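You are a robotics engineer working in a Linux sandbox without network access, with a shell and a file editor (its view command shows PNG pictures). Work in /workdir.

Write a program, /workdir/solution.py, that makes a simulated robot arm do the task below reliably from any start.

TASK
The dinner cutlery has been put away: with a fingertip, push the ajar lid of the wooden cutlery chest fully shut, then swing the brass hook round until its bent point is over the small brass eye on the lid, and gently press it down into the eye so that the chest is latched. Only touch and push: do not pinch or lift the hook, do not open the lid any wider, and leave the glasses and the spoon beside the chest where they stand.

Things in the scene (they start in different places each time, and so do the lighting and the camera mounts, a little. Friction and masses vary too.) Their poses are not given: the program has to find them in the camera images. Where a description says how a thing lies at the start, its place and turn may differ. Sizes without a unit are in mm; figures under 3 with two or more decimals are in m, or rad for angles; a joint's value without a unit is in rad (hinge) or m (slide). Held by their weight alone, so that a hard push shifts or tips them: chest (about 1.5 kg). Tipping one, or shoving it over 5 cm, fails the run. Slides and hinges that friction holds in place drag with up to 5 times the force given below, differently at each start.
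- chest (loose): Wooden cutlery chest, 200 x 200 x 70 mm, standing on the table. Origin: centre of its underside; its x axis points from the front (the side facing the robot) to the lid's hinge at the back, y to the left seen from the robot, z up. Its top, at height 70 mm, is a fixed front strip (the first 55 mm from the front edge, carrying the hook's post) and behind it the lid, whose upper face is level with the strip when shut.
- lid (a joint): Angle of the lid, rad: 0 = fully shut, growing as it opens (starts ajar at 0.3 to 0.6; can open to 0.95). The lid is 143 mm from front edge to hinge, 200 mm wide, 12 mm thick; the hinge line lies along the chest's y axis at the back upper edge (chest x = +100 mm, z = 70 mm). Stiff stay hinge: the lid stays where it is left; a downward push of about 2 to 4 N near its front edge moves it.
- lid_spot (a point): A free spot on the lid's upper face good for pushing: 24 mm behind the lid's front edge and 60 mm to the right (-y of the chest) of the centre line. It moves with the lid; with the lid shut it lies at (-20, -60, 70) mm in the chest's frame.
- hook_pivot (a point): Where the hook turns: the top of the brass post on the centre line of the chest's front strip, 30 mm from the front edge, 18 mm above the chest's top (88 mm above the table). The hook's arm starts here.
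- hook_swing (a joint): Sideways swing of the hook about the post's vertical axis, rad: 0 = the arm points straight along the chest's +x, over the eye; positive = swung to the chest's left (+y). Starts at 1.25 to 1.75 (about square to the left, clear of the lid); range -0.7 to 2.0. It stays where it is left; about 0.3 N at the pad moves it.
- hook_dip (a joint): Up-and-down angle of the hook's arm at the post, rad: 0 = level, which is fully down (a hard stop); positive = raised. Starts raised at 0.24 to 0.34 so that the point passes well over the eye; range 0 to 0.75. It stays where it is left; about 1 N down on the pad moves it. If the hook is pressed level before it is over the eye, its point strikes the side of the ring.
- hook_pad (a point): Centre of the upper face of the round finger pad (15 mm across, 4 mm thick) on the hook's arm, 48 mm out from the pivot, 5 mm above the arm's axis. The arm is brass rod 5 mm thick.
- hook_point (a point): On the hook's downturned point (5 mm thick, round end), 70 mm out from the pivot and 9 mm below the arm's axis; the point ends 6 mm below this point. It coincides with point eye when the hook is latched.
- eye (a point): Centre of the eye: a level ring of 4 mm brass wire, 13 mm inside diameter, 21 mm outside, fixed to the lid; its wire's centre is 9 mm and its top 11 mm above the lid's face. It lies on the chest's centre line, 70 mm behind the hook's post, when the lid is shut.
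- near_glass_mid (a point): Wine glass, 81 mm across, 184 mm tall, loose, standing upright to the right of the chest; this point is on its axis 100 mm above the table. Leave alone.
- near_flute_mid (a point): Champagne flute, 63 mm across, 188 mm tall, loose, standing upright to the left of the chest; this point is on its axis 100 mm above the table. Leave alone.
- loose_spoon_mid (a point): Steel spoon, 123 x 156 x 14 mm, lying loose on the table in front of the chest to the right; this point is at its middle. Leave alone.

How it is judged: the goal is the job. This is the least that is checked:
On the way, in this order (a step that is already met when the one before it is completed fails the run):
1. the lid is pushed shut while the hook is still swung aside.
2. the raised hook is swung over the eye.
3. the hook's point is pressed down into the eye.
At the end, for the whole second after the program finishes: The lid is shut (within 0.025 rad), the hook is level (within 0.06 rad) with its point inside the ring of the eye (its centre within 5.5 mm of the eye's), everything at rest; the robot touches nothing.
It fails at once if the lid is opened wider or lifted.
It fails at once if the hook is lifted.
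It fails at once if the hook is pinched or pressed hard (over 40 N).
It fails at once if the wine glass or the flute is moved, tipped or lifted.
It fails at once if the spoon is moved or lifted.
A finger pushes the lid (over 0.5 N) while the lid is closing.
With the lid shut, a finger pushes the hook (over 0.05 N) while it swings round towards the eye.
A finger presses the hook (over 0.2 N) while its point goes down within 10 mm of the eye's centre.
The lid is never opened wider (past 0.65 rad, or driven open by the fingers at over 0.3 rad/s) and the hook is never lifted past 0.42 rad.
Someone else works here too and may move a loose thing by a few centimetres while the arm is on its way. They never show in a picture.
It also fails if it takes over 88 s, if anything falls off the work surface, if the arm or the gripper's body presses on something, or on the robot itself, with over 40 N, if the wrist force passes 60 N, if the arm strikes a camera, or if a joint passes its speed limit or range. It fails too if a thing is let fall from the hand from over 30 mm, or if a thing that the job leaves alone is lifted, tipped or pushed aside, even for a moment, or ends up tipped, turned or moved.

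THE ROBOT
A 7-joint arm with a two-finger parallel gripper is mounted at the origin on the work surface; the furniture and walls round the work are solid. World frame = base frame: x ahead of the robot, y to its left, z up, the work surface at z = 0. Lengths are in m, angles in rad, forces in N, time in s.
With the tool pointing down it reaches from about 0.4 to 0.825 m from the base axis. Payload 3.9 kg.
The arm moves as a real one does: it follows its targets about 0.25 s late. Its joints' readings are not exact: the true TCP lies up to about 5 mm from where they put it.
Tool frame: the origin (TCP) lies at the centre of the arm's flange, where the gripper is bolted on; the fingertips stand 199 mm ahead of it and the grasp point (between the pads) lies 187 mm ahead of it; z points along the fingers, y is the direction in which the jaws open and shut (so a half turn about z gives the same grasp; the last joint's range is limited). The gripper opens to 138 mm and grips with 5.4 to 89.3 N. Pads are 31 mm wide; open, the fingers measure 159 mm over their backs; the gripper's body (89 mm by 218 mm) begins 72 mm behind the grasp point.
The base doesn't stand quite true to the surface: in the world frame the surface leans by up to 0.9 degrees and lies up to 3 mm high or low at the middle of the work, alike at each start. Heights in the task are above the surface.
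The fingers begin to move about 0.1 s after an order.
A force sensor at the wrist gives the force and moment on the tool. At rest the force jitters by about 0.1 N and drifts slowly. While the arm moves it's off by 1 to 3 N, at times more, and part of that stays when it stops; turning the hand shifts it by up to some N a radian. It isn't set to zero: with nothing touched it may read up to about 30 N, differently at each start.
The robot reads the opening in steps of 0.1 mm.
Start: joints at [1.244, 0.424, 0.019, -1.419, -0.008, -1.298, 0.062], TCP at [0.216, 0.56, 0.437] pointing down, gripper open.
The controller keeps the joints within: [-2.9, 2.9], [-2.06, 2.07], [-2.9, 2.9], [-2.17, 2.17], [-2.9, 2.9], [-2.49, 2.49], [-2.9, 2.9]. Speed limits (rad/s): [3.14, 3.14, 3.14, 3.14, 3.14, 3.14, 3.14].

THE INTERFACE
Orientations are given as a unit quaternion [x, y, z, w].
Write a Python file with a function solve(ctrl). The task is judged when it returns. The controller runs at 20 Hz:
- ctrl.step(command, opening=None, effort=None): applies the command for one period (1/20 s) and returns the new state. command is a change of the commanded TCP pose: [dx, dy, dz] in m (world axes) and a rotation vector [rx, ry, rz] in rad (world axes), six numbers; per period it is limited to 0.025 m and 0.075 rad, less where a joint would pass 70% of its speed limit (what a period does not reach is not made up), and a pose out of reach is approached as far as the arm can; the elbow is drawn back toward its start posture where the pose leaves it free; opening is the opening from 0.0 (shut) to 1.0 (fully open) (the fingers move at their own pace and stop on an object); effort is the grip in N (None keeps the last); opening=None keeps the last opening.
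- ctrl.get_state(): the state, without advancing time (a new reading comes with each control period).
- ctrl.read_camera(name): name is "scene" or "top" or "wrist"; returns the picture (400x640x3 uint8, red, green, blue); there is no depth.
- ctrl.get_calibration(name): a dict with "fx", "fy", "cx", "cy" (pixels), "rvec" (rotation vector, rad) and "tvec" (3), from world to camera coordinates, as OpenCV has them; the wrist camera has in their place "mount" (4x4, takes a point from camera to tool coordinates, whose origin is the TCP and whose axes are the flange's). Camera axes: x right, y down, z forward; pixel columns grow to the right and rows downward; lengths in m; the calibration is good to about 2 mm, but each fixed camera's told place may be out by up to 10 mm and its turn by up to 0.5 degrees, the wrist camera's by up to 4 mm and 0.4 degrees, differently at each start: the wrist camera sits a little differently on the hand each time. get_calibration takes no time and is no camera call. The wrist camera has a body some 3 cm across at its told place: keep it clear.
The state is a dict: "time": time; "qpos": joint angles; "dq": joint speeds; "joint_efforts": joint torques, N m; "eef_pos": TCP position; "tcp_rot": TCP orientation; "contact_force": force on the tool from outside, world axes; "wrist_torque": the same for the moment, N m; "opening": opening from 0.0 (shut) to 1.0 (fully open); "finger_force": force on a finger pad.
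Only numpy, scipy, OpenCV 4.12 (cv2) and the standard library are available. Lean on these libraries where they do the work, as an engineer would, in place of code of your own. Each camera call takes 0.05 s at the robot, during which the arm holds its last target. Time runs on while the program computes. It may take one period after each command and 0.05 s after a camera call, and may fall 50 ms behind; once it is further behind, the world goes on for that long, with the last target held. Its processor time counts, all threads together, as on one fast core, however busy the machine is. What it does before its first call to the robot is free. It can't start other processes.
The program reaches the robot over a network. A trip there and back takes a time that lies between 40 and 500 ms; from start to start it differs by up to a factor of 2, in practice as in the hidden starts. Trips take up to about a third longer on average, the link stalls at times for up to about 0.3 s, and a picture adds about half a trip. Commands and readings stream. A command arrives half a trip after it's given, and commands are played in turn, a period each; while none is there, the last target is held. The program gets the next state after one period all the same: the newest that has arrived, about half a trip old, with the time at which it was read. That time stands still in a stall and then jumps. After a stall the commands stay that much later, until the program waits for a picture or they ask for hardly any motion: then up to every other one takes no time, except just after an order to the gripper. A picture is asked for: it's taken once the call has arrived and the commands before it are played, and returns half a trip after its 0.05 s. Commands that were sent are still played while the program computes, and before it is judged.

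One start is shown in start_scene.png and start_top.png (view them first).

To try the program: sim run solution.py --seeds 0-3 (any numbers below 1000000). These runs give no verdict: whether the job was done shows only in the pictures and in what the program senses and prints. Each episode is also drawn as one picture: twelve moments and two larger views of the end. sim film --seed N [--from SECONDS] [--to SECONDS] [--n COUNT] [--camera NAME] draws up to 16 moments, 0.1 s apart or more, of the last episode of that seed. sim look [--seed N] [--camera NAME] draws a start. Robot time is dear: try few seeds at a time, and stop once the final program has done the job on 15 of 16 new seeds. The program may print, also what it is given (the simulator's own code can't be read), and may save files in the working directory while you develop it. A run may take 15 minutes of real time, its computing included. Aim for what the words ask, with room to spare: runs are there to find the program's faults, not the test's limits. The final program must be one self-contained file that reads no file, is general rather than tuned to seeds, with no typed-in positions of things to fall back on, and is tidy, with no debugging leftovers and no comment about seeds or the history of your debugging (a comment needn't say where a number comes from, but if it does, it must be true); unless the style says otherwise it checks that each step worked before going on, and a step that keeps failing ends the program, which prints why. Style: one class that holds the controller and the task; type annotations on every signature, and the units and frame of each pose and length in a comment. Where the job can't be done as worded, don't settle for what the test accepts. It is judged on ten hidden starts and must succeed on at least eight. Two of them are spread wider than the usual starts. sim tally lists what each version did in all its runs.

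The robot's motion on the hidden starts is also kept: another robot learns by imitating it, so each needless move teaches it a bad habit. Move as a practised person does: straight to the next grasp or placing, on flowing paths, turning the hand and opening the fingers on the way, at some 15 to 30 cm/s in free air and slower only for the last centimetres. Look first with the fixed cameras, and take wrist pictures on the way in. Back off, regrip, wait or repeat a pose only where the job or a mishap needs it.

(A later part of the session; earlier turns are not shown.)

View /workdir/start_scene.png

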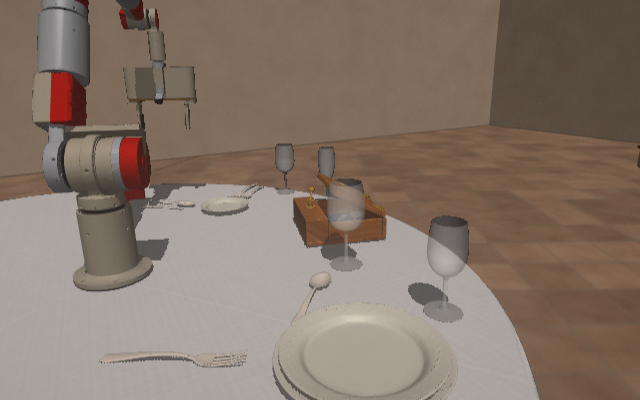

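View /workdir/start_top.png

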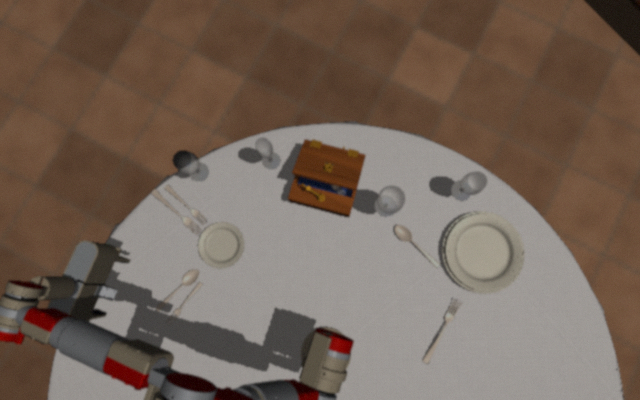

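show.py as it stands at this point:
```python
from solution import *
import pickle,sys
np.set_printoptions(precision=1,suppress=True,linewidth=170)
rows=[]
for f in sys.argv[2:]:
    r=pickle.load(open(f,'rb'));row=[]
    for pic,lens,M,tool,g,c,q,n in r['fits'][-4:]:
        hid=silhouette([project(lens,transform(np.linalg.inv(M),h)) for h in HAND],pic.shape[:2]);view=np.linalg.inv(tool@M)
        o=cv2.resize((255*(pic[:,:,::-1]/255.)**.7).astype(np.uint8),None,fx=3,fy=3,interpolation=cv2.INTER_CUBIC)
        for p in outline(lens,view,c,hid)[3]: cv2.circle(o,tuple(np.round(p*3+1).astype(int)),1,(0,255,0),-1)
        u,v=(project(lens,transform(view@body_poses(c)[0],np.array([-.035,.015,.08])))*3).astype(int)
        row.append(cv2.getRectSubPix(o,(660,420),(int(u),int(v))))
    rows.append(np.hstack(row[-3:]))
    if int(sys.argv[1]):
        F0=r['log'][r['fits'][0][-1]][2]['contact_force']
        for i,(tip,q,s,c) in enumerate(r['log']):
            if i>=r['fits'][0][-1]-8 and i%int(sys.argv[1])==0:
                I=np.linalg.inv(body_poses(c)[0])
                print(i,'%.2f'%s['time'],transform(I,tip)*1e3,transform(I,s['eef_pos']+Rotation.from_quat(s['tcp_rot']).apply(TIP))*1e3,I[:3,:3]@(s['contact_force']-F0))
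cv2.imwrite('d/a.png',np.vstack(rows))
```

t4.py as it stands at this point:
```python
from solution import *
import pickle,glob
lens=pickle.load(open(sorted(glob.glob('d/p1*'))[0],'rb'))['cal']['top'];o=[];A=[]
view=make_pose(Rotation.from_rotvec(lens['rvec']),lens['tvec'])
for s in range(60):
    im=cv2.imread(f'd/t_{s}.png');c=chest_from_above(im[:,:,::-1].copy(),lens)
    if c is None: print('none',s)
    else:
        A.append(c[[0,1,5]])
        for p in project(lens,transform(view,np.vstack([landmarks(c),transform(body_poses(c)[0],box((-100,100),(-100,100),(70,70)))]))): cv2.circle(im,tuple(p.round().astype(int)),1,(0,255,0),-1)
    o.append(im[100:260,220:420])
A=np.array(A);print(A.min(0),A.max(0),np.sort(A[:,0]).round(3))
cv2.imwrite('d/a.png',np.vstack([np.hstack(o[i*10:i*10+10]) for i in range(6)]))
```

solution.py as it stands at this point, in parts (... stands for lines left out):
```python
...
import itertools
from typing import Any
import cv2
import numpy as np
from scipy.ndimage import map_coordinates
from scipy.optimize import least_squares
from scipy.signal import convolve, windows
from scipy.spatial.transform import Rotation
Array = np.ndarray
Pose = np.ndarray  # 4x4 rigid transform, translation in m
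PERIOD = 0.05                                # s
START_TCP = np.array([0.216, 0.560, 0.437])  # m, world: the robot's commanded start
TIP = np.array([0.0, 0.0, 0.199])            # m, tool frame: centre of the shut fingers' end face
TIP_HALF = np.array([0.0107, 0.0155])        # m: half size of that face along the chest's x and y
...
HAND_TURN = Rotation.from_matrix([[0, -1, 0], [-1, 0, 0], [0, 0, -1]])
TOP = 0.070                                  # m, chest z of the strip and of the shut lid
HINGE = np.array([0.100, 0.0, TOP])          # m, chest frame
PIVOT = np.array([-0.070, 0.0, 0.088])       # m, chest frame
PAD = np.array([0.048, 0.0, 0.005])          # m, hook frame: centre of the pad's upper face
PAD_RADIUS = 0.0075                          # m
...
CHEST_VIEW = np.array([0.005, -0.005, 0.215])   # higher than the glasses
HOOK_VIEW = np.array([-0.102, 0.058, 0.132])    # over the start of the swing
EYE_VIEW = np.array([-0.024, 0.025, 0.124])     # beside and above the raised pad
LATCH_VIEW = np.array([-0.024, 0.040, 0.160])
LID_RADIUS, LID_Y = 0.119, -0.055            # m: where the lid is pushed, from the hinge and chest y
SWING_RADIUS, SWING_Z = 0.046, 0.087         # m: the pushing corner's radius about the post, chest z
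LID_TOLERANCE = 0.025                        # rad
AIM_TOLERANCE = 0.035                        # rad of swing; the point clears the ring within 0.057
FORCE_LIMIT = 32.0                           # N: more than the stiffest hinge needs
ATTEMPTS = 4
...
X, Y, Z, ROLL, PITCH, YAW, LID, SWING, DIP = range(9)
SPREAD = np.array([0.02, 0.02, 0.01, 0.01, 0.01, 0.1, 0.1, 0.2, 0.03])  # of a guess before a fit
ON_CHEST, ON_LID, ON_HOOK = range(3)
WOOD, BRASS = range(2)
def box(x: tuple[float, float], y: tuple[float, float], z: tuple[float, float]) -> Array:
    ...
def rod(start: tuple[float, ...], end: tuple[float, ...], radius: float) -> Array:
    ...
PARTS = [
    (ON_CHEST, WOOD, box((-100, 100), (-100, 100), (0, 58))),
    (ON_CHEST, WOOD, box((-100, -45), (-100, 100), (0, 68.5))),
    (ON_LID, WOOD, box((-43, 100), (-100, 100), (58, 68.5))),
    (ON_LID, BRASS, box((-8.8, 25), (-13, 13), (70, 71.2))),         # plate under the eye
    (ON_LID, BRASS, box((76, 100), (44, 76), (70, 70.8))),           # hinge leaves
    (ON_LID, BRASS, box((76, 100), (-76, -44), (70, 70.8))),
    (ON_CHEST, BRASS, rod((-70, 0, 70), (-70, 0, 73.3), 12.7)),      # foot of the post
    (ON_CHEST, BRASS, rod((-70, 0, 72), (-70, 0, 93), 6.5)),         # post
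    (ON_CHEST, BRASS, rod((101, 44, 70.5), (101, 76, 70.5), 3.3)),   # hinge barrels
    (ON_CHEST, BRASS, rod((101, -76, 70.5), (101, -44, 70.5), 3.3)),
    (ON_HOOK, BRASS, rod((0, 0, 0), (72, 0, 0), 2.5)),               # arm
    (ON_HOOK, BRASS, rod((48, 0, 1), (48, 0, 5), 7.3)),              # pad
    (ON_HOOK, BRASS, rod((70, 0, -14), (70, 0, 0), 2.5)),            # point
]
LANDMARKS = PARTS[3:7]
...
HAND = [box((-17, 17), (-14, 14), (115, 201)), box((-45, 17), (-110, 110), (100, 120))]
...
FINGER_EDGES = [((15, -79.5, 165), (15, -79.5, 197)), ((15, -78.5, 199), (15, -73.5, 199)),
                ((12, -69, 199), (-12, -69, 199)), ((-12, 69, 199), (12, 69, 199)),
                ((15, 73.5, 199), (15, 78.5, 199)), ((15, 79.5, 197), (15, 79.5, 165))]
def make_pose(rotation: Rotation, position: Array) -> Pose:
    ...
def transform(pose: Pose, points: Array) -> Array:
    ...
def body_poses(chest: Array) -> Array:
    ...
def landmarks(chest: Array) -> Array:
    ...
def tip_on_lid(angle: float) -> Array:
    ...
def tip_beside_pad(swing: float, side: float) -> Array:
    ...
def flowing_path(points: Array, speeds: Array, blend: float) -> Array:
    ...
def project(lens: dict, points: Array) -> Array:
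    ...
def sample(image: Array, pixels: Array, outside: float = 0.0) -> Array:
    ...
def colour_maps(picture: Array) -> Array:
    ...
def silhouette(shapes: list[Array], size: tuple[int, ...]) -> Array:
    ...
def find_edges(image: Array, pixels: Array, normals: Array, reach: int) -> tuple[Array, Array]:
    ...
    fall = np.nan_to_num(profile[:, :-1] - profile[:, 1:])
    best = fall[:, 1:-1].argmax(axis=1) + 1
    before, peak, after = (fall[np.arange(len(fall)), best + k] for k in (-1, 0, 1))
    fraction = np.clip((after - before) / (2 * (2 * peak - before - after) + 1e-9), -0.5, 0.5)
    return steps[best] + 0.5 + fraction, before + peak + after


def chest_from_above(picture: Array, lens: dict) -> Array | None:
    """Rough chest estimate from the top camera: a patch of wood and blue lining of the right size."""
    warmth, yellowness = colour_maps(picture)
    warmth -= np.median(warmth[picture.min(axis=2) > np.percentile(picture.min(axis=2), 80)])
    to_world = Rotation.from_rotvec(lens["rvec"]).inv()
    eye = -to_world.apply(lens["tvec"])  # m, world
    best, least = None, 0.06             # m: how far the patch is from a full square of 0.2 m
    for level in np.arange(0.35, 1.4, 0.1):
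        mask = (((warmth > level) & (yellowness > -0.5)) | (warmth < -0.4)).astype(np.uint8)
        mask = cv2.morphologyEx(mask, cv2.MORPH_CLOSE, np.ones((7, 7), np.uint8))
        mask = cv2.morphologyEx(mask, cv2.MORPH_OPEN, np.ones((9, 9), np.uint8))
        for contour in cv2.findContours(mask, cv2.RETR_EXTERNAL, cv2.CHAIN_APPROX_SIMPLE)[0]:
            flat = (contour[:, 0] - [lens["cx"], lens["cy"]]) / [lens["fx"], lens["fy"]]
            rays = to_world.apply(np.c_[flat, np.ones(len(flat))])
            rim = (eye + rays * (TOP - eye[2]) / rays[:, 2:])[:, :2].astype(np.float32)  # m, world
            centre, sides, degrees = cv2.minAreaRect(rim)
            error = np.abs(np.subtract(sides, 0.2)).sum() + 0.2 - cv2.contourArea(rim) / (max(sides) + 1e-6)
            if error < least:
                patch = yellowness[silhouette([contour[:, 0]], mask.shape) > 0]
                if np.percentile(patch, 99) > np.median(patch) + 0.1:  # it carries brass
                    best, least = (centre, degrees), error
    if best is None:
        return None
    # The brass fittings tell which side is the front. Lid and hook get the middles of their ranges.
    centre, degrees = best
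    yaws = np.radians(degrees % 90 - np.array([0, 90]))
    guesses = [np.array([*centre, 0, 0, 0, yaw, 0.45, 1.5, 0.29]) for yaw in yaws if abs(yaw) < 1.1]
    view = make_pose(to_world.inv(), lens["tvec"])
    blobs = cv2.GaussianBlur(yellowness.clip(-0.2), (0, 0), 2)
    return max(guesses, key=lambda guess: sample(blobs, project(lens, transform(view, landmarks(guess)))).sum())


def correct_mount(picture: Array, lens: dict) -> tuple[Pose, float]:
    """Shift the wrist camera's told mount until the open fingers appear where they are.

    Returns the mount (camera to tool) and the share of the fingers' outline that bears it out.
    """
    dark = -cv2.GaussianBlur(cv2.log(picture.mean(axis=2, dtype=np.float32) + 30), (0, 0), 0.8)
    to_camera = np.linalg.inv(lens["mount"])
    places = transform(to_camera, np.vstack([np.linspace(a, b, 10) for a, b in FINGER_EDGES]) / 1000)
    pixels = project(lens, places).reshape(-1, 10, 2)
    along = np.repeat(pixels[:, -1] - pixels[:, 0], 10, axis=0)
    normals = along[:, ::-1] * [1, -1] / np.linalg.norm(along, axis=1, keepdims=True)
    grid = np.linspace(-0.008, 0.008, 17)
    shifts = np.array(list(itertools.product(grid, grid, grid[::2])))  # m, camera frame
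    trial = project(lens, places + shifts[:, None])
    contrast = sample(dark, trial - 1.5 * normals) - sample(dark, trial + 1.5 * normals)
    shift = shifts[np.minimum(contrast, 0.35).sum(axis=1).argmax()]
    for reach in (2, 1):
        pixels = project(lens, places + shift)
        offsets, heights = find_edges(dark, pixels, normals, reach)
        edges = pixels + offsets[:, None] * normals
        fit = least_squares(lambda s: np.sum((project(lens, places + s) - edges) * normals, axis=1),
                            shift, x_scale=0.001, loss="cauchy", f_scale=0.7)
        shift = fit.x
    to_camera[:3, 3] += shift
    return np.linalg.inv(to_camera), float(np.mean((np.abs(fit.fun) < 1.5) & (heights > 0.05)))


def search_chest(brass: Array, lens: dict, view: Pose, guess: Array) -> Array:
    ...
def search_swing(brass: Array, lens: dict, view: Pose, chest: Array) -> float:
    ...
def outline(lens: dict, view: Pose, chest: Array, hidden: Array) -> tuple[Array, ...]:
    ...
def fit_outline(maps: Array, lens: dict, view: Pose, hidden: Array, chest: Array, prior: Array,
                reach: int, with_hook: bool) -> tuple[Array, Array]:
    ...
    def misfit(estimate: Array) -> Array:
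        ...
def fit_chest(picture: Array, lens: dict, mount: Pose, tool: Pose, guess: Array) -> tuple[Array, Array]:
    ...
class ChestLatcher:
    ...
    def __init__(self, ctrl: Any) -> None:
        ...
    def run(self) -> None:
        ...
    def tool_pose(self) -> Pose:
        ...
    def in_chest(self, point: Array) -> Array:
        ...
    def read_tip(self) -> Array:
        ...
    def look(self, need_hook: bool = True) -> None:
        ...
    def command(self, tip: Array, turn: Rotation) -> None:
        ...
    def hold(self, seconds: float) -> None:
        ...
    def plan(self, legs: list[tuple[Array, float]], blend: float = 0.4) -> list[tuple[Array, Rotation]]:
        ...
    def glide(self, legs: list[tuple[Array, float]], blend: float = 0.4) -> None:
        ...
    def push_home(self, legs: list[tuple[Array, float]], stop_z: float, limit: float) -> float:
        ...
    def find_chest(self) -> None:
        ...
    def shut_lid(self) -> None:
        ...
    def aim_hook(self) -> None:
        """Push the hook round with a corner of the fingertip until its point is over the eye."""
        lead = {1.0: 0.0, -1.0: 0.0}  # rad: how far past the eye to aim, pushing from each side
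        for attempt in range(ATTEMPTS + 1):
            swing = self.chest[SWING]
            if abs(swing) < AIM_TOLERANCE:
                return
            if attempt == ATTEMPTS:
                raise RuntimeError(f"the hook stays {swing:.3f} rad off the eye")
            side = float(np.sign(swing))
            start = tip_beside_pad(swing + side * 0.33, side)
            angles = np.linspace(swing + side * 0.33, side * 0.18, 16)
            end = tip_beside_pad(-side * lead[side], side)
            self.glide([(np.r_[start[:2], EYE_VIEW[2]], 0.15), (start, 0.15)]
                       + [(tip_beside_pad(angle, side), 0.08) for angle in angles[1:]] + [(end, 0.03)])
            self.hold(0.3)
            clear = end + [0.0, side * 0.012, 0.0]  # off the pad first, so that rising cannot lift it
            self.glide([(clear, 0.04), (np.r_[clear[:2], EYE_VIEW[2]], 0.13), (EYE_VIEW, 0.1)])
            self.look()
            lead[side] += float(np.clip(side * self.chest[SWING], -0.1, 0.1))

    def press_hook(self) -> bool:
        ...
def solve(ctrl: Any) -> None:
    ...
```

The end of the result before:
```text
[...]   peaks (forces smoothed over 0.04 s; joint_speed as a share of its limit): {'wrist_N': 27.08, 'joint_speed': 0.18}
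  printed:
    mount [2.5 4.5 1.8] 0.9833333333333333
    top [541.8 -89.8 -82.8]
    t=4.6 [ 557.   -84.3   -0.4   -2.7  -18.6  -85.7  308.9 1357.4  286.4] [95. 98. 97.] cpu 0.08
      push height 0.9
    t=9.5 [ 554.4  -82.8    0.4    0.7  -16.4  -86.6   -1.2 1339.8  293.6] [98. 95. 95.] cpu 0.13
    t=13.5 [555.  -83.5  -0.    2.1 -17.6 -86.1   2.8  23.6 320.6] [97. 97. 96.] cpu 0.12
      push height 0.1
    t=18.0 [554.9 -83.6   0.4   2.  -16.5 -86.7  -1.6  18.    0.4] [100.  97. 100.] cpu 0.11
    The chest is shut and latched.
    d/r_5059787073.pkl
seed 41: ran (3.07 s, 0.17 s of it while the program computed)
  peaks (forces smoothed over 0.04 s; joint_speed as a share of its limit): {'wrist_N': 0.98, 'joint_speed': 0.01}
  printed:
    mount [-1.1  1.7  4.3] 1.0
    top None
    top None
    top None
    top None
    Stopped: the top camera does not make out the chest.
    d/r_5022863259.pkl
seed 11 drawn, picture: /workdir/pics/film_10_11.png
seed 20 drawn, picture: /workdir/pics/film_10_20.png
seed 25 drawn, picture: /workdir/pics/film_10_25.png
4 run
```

```bash
cd /workdir; python3 -c "
from solution import *
import pickle
r=pickle.load(open('d/r_5022863259.pkl','rb'));im=r['pics'][1][0];m=colour_maps(im)
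g=lambda a:cv2.cvtColor(np.clip(a,0,255).astype(np.uint8),cv2.COLOR_GRAY2BGR)
cv2.imwrite('d/b.png',np.vstack([np.hstack([im[:,:,::-1],g(m[0]*200+30)]),np.hstack([g(m[1]*400+128),r['pics'][0][0][:,:,::-1]])]))
print(m[0][140:215:5,290:345:5].round(2))
"; python3 show.py 2 d/r_5060553235.pkl | tail -95;python3 show.py 0 d/r_5060553235.pkl d/r_5059704295.pkl d/r_5059787073.pkl
```

View /workdir/d/b.png

View /workdir/d/a.png

```text
[[ 0.05  0.05  0.05  0.05  0.04  0.04  0.03  0.04  0.03  0.03  0.03]
 [ 0.05  0.05  0.05  0.05  0.04  0.04  0.04  0.03  0.02  0.03  0.03]
 [ 0.04  0.05  0.05  0.05  0.05  0.04  0.05  0.11  0.06  0.08  0.03]
 [ 0.04  0.04  0.05  0.06  0.1   0.23  0.75  0.94  0.84  0.73  0.03]
 [ 0.29  0.22  0.37  0.51  0.59  0.66  0.76  0.78  0.85  0.86  0.09]
 [ 0.66  0.53  0.54  0.56  0.58  0.66  0.7   0.77  0.82  0.86  0.33]
 [ 0.51  0.51  0.54  0.57  0.6   0.65  0.72  0.77  0.83  0.89  0.67]
 [ 0.54  0.52  0.52  0.53  0.69  0.64  0.68  0.74  0.79  0.85  0.86]
 [ 0.54  0.51  0.52  0.62  0.7   0.66  0.71  0.75  0.8   0.83  0.87]
 [ 0.55  0.54  0.57  0.58  0.6   0.65  0.7   0.77  0.84  0.83  0.84]
 [ 0.55  0.55  0.56  0.61  0.6   0.59  0.52  0.37  0.13 -0.07  0.11]
 [ 0.59  0.48  0.37  0.22  0.09 -0.    0.09  0.09  0.01 -0.1   0.  ]
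 [ 0.02 -0.   -0.01 -0.02 -0.02 -0.01  0.01  0.3   0.59  0.88  0.95]
 [-0.04 -0.    0.14  0.39  0.58  0.79  0.84  0.86  0.91  0.96  1.  ]
 [ 0.62  0.68  0.77  0.7   0.73  0.96  1.01  0.87  0.92  0.94  1.  ]]
122 7.28 [ -8.4 -54.8  68.7] [ -7.8 -55.4  70.2] [-1.6  0.2 19.2]
124 7.38 [ -9.  -53.7  74.5] [ -7.8 -55.4  70. ] [-2.5 -0.3 23.7]
126 7.47 [-10.1 -51.5  86.2] [ -7.8 -55.4  70. ] [-3.  -0.3 25.6]
128 7.58 [-11.6 -48.6 100.5] [ -7.8 -55.4  70. ] [-2.8 -0.5 24.4]
130 7.68 [-15.  -43.6 112.9] [ -7.8 -55.4  70.3] [-0.9 -0.7 12.6]
132 7.78 [-23.  -33.8 120.2] [ -8.7 -54.3  71.9] [ 1.1  0.2 -0.3]
134 7.88 [-34.9 -19.9 123.1] [-14.3 -53.7  79.7] [-0.8 -0.8 -0.9]
136 7.97 [-47.9  -4.8 124.9] [-17.3 -52.4  91.3] [-1.1 -0.7  0.8]
138 8.06 [-60.9  10.3 126.6] [-16.9 -47.3 102.3] [ 0.3 -1.5  0.5]
140 8.18 [-73.9  25.4 128.3] [-21.7 -36.  114.3] [ 1.  -1.1 -0.5]
142 8.28 [-86.6  40.1 130. ] [-28.  -22.4 122.1] [ 1.3 -1.9  1. ]
144 8.38 [-96.6  51.7 131.3] [-38.7  -6.6 126.1] [-0.4 -1.3  0.9]
146 8.47 [-101.2   57.1  131.9] [-50.5   6.8 128.3] [ 0.7 -0.1 -0.8]
148 8.59 [-102.   58.  132.] [-65.5  24.3 130.7] [-0.7 -0.8 -0.4]
150 8.67 [-102.   58.  132.] [-74.8  35.4 132.1] [ 0.3 -0.3  1. ]
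152 8.78 [-102.   58.  132.] [-88.4  52.7 133.7] [-1.7  1.7  1.2]
154 8.88 [-102.   58.  132.] [-94.2  57.3 133.9] [ 0.5 -1.2  0.4]
156 9.39 [-102.2   57.8  132. ] [-101.2   58.5  133. ] [-0.1 -0.1 -0. ]
158 9.48 [-104.4   56.   127.2] [-101.3   58.4  133. ] [-0.1 -0.2 -0.1]
160 9.59 [-107.2   53.9  116.6] [-101.3   58.2  133. ] [-0.2 -0.2  0. ]
162 9.68 [-108.1   53.2  103. ] [-101.4   58.   132.9] [0.1 0.  0.2]
164 9.79 [-106.2   54.3   92.3] [-102.7   57.   131.4] [-0.2 -0.3  0.5]
166 9.87 [-101.3   56.8   87.7] [-103.3   56.2  129.1] [-0.2  0.   1.1]
168 9.96 [-94.2  59.6  87. ] [-104.3   54.8  124.2] [-0.6 -0.2  1.8]
170 10.07 [-86.5  61.2  87. ] [-105.7   53.7  111.8] [0.  0.1 0.8]
172 10.19 [-78.6  61.5  87. ] [-106.2   53.6   99.9] [-0.1 -0.7 -0.7]
174 10.29 [-70.8  60.5  87. ] [-102.5   55.2   92.6] [ 0.4 -0.2 -0.4]
176 10.38 [-63.2  58.1  87. ] [-100.3   55.3   87.9] [-1.2 -0.1 -1.3]
178 10.48 [-56.2  54.5  87. ] [-93.1  57.2  86.7] [ 0.2  0.7 -0.9]
180 10.56 [-49.9  49.8  87. ] [-86.1  58.8  86.7] [-0.4 -0.3  0. ]
182 10.69 [-44.5  44.   87. ] [-74.9  59.2  86.8] [-1.   0.2  0.1]
184 10.77 [-40.2  37.6  87. ] [-68.8  58.3  86.9] [-0.8 -0.2 -0.7]
186 10.88 [-37.4  32.   87. ] [-60.1  55.3  87. ] [-1.2  0.  -0.4]
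188 10.96 [-36.  28.  87.] [-54.9  52.5  87.1] [-0.   0.7 -0.2]
190 11.09 [-35.3  25.2  87. ] [-47.   45.8  87.2] [-0.6 -0.2 -0.2]
192 11.19 [-34.8  23.6  87. ] [-42.2  40.1  87.3] [-0.5  0.5 -0.1]
194 11.25 [-34.7  23.   87. ] [-40.1  36.8  87.3] [-0.1 -0.2 -0.5]
196 11.39 [-34.7  23.   87. ] [-37.   30.4  87.2] [-0.6  0.1 -0.1]
198 11.49 [-34.7  23.   87. ] [-35.8  27.3  87.2] [-0.5  0.  -0.2]
200 11.57 [-34.7  23.   87. ] [-35.3  25.5  87.2] [-0.6  0.2 -0.3]
202 11.69 [-34.7  23.1  87. ] [-34.9  24.4  87.1] [-0.6  0.5  0. ]
204 11.78 [-34.7  23.9  87. ] [-34.6  24.   87. ] [-0.6  0.6  0.3]
206 11.88 [-34.7  26.3  87. ] [-34.3  23.5  87. ] [-0.7  0.3  0. ]
208 11.98 [-34.7  29.9  87.2] [-34.2  23.3  86.9] [-0.7  0.5  0.1]
210 12.09 [-34.7  33.1  89.8] [-34.   23.3  86.9] [-0.6  0.4  0.2]
212 12.18 [-34.7  34.7  97.7] [-33.9  23.6  86.9] [ 0. -0. -0.]
214 12.28 [-34.5  34.8 109.3] [-34.1  24.4  86.8] [ 0.  -0.5  0.1]
216 12.39 [-32.6  33.  119. ] [-34.6  26.1  86.7] [ 0.3 -0.6 -0.7]
218 12.48 [-28.6  29.3 123.3] [-34.8  28.3  88.3] [-0.3 -0.6 -0.5]
220 12.59 [-25.2  26.1 124. ] [-34.   31.5  94.8] [ 0.4 -0.2 -0.1]
222 12.68 [-24.1  25.1 124. ] [-32.9  33.5 102.8] [-0.3 -0.4 -1.1]
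224 12.79 [-24.  25. 124.] [-31.8  35.1 113.3] [0.2 1.  0.1]
226 12.88 [-24.  25. 124.] [-29.5  32.4 118.3] [-0.2  0.4  0.4]
228 12.99 [-24.  25. 124.] [-26.5  28.5 121.8] [-0.2 -0.5 -0. ]
230 13.57 [-25.2  24.4 122.9] [-24.4  23.1 123.1] [-0.2 -0.2 -0.3]
232 13.68 [-25.1  23.4 122.8] [-24.5  23.5 123.1] [-0.2 -0.2 -0.4]
234 13.78 [-24.9  20.4 122.4] [-24.7  23.9 123.1] [-0.2 -0.1 -0.4]
236 13.87 [-24.5  15.9 121.8] [-24.7  24.1 123.2] [-0.3 -0.2 -0.5]
238 13.97 [-24.2  11.8 120.6] [-24.7  24.2 123.2] [ 0.  -0.2 -0.6]
240 14.06 [-24.1   9.8 118.4] [-24.7  24.4 123.4] [-0.5 -0.  -0.3]
242 14.16 [-24.    9.3 115.1] [-24.5  24.1 123.7] [-0.3 -0.3 -0.4]
244 14.27 [-24.    9.3 111.6] [-23.1  23.5 124.2] [-0.9  2.6 -0.2]
246 14.37 [-24.    9.3 108.1] [-21.8  17.4 123.1] [-0.3 -0.8 -1.1]
248 14.47 [-24.    9.3 104.6] [-21.5  11.  121. ] [-0.3 -0.2  0.4]
250 14.57 [-24.    9.3 101.5] [-20.8   6.6 119.4] [ 1.3 -3.2  0. ]
252 14.64 [-24.    9.3  99.2] [-21.4   7.3 117.8] [-0.3  0.7  0.8]
254 14.77 [-24.    9.3  97.5] [-22.6   9.1 112.6] [-0.1  0.1  0.1]
256 14.88 [-24.    9.3  96. ] [-23.4  10.1 107.9] [-0.8  0.6  0.2]
258 14.98 [-24.    9.3  94.8] [-22.8  10.3 104.5] [ 0.6 -0.   2.5]
260 15.07 [-24.    9.3  94.1] [-22.2  10.2 102. ] [1.2 0.3 3.1]
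262 15.11 [-24.    9.3  94. ] [-22.1  10.2 101.2] [1.8 0.4 2.9]
264 15.11 [-24.    9.3  94. ] [-22.1  10.2 101.2] [1.8 0.4 2.9]
266 15.38 [-24.    9.3  93.5] [-22.    8.3  96.4] [2.6 0.7 2.9]
268 15.47 [-24.    9.3  93. ] [-22.3   6.6  95.3] [ 2.7 -0.2  2.5]
270 15.55 [-24.    9.3  92.5] [-22.8   6.7  94.8] [2.6 0.5 2.4]
272 15.68 [-24.    9.3  92. ] [-22.8   7.   94.5] [ 3.4 -0.4  2.8]
274 15.78 [-24.    9.3  91.5] [-23.2   7.3  94.1] [ 3.3 -1.   2.7]
276 15.85 [-24.    9.3  91. ] [-23.4   7.7  93.8] [ 2.8 -0.9  3.1]
278 15.97 [-24.    9.3  90.5] [-23.5   8.4  93.4] [ 2.7 -0.7  3.7]
280 16.07 [-24.    9.3  90. ] [-23.5   8.4  93.2] [ 1.9 -0.8  5.6]
282 16.18 [-24.    9.3  89.5] [-23.5   8.4  92.9] [ 1.6 -0.7  7.6]
284 16.27 [-24.    9.3  89.8] [-23.5   8.4  92.7] [ 1.2 -0.9  9. ]
286 16.37 [-24.    9.3  91.4] [-23.5   8.5  92.5] [ 0.8 -0.6 10.6]
288 16.48 [-24.    9.3  94.6] [-23.4   8.5  92.3] [ 0.1 -0.8 12.1]
290 16.57 [-24.    9.3  99.4] [-23.5   8.4  92.2] [ 0.2 -0.6 13.3]
292 16.68 [-24.    9.4 106.9] [-23.5   8.5  92.1] [ 0.2 -0.8 13.7]
294 16.77 [-24.   10.8 117.5] [-23.5   8.7  92.1] [ 0.3 -0.9 13.7]
296 16.88 [-24.   15.7 129.2] [-23.5   8.7  92.2] [ 1.7 -0.4 12.9]
298 16.97 [-24.   24.1 140.8] [-23.8   8.6  92.7] [5.7 0.5 6.4]
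300 17.03 [-24.   32.7 151.2] [-28.2   8.5  93.5] [ 2.4 -2.5 -0.2]
302 17.18 [-24.   38.2 157.8] [-32.7  10.2 103.9] [ 0.3 -1.4 -0.6]
304 17.27 [-24.   39.9 159.9] [-26.1  13.8 115.9] [ 0.2 -0.3 -0.4]
306 17.37 [-24.  40. 160.] [-24.6  16.8 128.3] [-0.3 -1.5 -0. ]
308 17.47 [-24.  40. 160.] [-23.8  24.8 140. ] [-0.2 -1.   0. ]
310 17.57 [-24.  40. 160.] [-23.9  32.8 149.2] [0.4 0.1 0.8]
```

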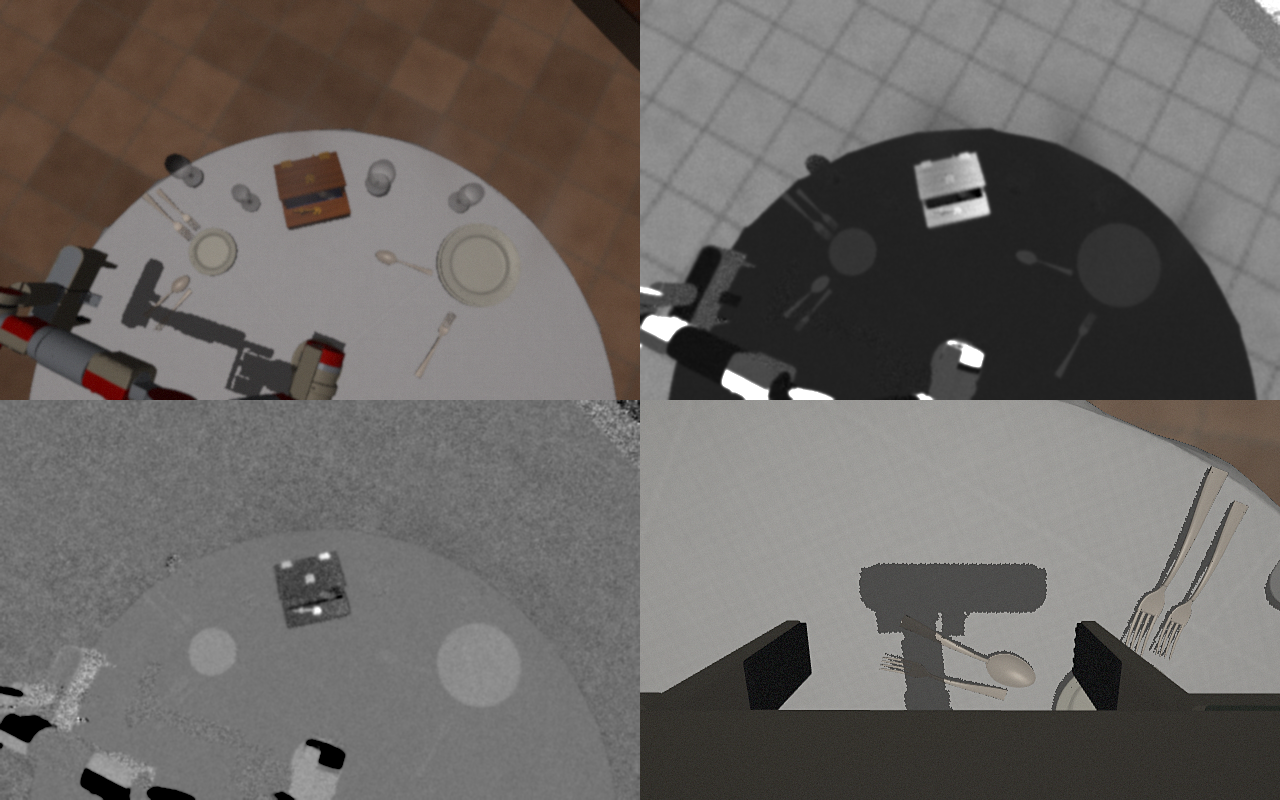

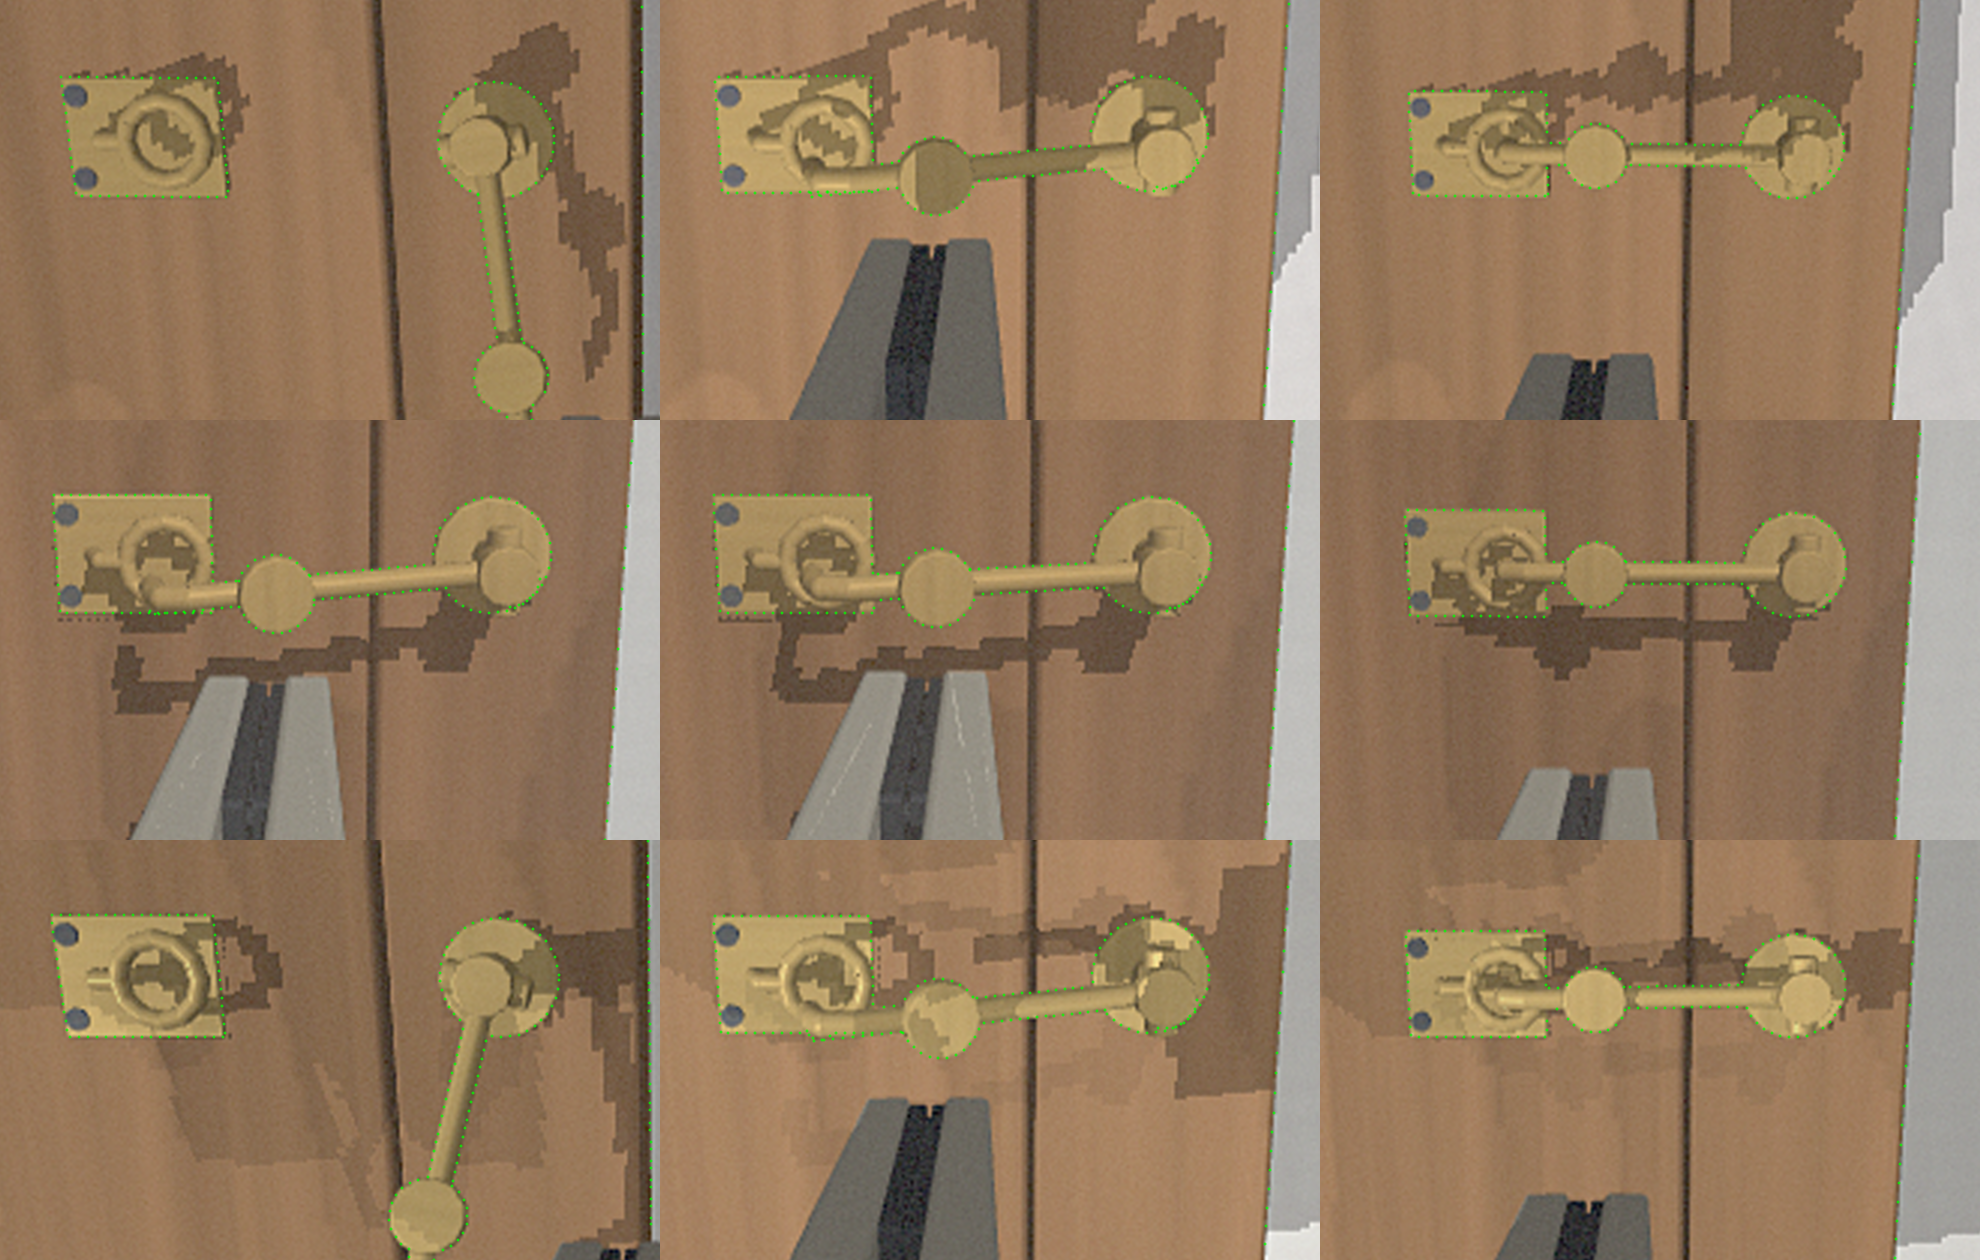

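```bash
cd /workdir; python3 - <<'E'
s=open('solution.py').read()
def rep(a,b):
    global s
    assert s.count(a)==1,a
    s=s.replace(a,b)
a=s.index("def chest_from_above");b=s.index("def correct_mount")
s=s[:a]+'''def chest_from_above(picture: Array, lens: dict) -> Array | None:
    """Rough chest estimate from the top camera: the place in reach where every landmark is on brass."""
    warmth, yellowness = colour_maps(picture)
    surround = cv2.medianBlur(np.clip(128 + 100 * yellowness, 0, 255).astype(np.uint8), 25) / 100 - 1.28
    brass = np.where(warmth > 0.4, np.clip(yellowness - np.maximum(surround, -0.3), 0.0, 0.4), 0.0)
    blobs = cv2.GaussianBlur(brass, (0, 0), 2)
    view = make_pose(Rotation.from_rotvec(lens["rvec"]), lens["tvec"])
    places = np.mgrid[0.35:0.85:0.008, -0.35:0.35:0.008, 0:1].reshape(3, -1).T  # m, world
    best, most = None, 0.06
    for yaw in np.arange(-1.0, 1.0, 0.06):
        trial = np.array([0, 0, 0, 0, 0, yaw, 0.45, 1.5, 0.29])  # lid and hook amid their start ranges
        seen = sample(blobs, project(lens, transform(view, landmarks(trial) + places[:, None])))
        scores = np.prod(seen, axis=1) ** (1 / len(LANDMARKS))
        if scores.max() > most:
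            trial[:3] = places[scores.argmax()]
            best, most = trial, scores.max()
    chest_from_above.most=most
    return best


'''+s[b:]
rep("lead = {1.0: 0.0, -1.0: 0.0} ","lead = {1.0: 0.024, -1.0: 0.0} ")
open('solution.py','w').write(s)
E
cp solution.py d/v.py; for s in $(seq 60 119); do f=$(sim look --seed $s --camera top | awk '{print $2}'); mv $f d/t_$s.png; done
cat > t4.py <<'E'
from solution import *
import pickle,glob,time
lens=pickle.load(open(sorted(glob.glob('d/p1*'))[0],'rb'))['cal']['top'];o=[];A=[];N=[]
view=make_pose(Rotation.from_rotvec(lens['rvec']),lens['tvec'])
for s in range(120):
    im=cv2.imread(f'd/t_{s}.png');t=time.process_time();c=chest_from_above(im[:,:,::-1].copy(),lens);t=time.process_time()-t
    if c is None: print('none',s)
    else:
        A.append([*c[[0,1,5]],chest_from_above.most,t])
        P=project(lens,transform(view,np.vstack([landmarks(c),transform(body_poses(c)[0],box((-100,100),(-100,100),(70,70)))])))
        b=im.copy();cv2.circle(b,tuple(P.mean(0).astype(int)),52,(150,150,150),-1);N.append(chest_from_above(b[:,:,::-1].copy(),lens) is not None)
        for p in P: cv2.circle(im,tuple(p.round().astype(int)),1,(0,255,0),-1)
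    o.append(im[110:240,240:405])
A=np.array(A);print(A.min(0),A.max(0),np.sort(A[:,3])[:8].round(3),'false with chest erased',sum(N))
cv2.imwrite('d/a.png',np.vstack([np.hstack(o[i*12:i*12+12]) for i in range(10)]))
for f in sorted(glob.glob('d/r_*')):
    r=pickle.load(open(f,'rb'))
    if r['log']:
        q=np.array([l[2]['qpos'] for l in r['log']]);p=np.array([l[2]['eef_pos'] for l in r['log']]);print(np.abs(q).max(0).round(2),np.hypot(p[:,0],p[:,1]).min().round(3))
        F=np.array([l[2]['contact_force'][2] for l in r['log']]);n=r['ev'][0][0];print((F[n-30:n+10:2]-F[r['fits'][0][-1]]).round())
E
OMP_NUM_THREADS=1 python3 t4.py
```

View /workdir/d/a.png

```text
[ 0.454      -0.15       -0.4         0.22668676  0.07209705] [0.582      0.122      0.32       0.38541117 0.1727758 ] [0.227 0.258 0.303 0.317 0.324 0.327 0.329 0.33 ] false with chest erased 0
[1.24 0.53 0.46 2.01 0.19 1.29 1.48] 0.432
[-0.  2.  0.  1.  1. 11.  9.  8.  9.  8.  8.  8.  8.  9. 12. 15. 21. 28.
 29. 15.]
[1.24 0.52 0.51 1.95 0.24 1.29 1.91] 0.462
[ 1.  9.  9. 10. 10.  8.  9.  8.  8.  8.  8.  8.  8.  9. 11. 16. 20. 26.
 27.  9.]
[1.24 0.53 0.51 2.   0.22 1.29 1.47] 0.431
[-1. -0. -0.  6.  8.  6.  6.  6.  5.  6.  5.  5.  5.  6.  8. 13. 18. 23.
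 25. 14.]
[1.24 0.55 0.5  1.94 0.23 1.29 1.64] 0.459
[-0. -0. -0. -1.  9.  8.  7.  7.  7.  7.  7.  8.  8.  9. 11. 16. 17. 25.
 27. 28.]
[1.24 0.47 0.55 2.   0.22 1.29 2.09] 0.443
[-0. -1.  8.  8.  8.  7.  7.  7.  7.  7.  6.  7.  7.  8. 10. 16. 23. 25.
 26. 20.]
```

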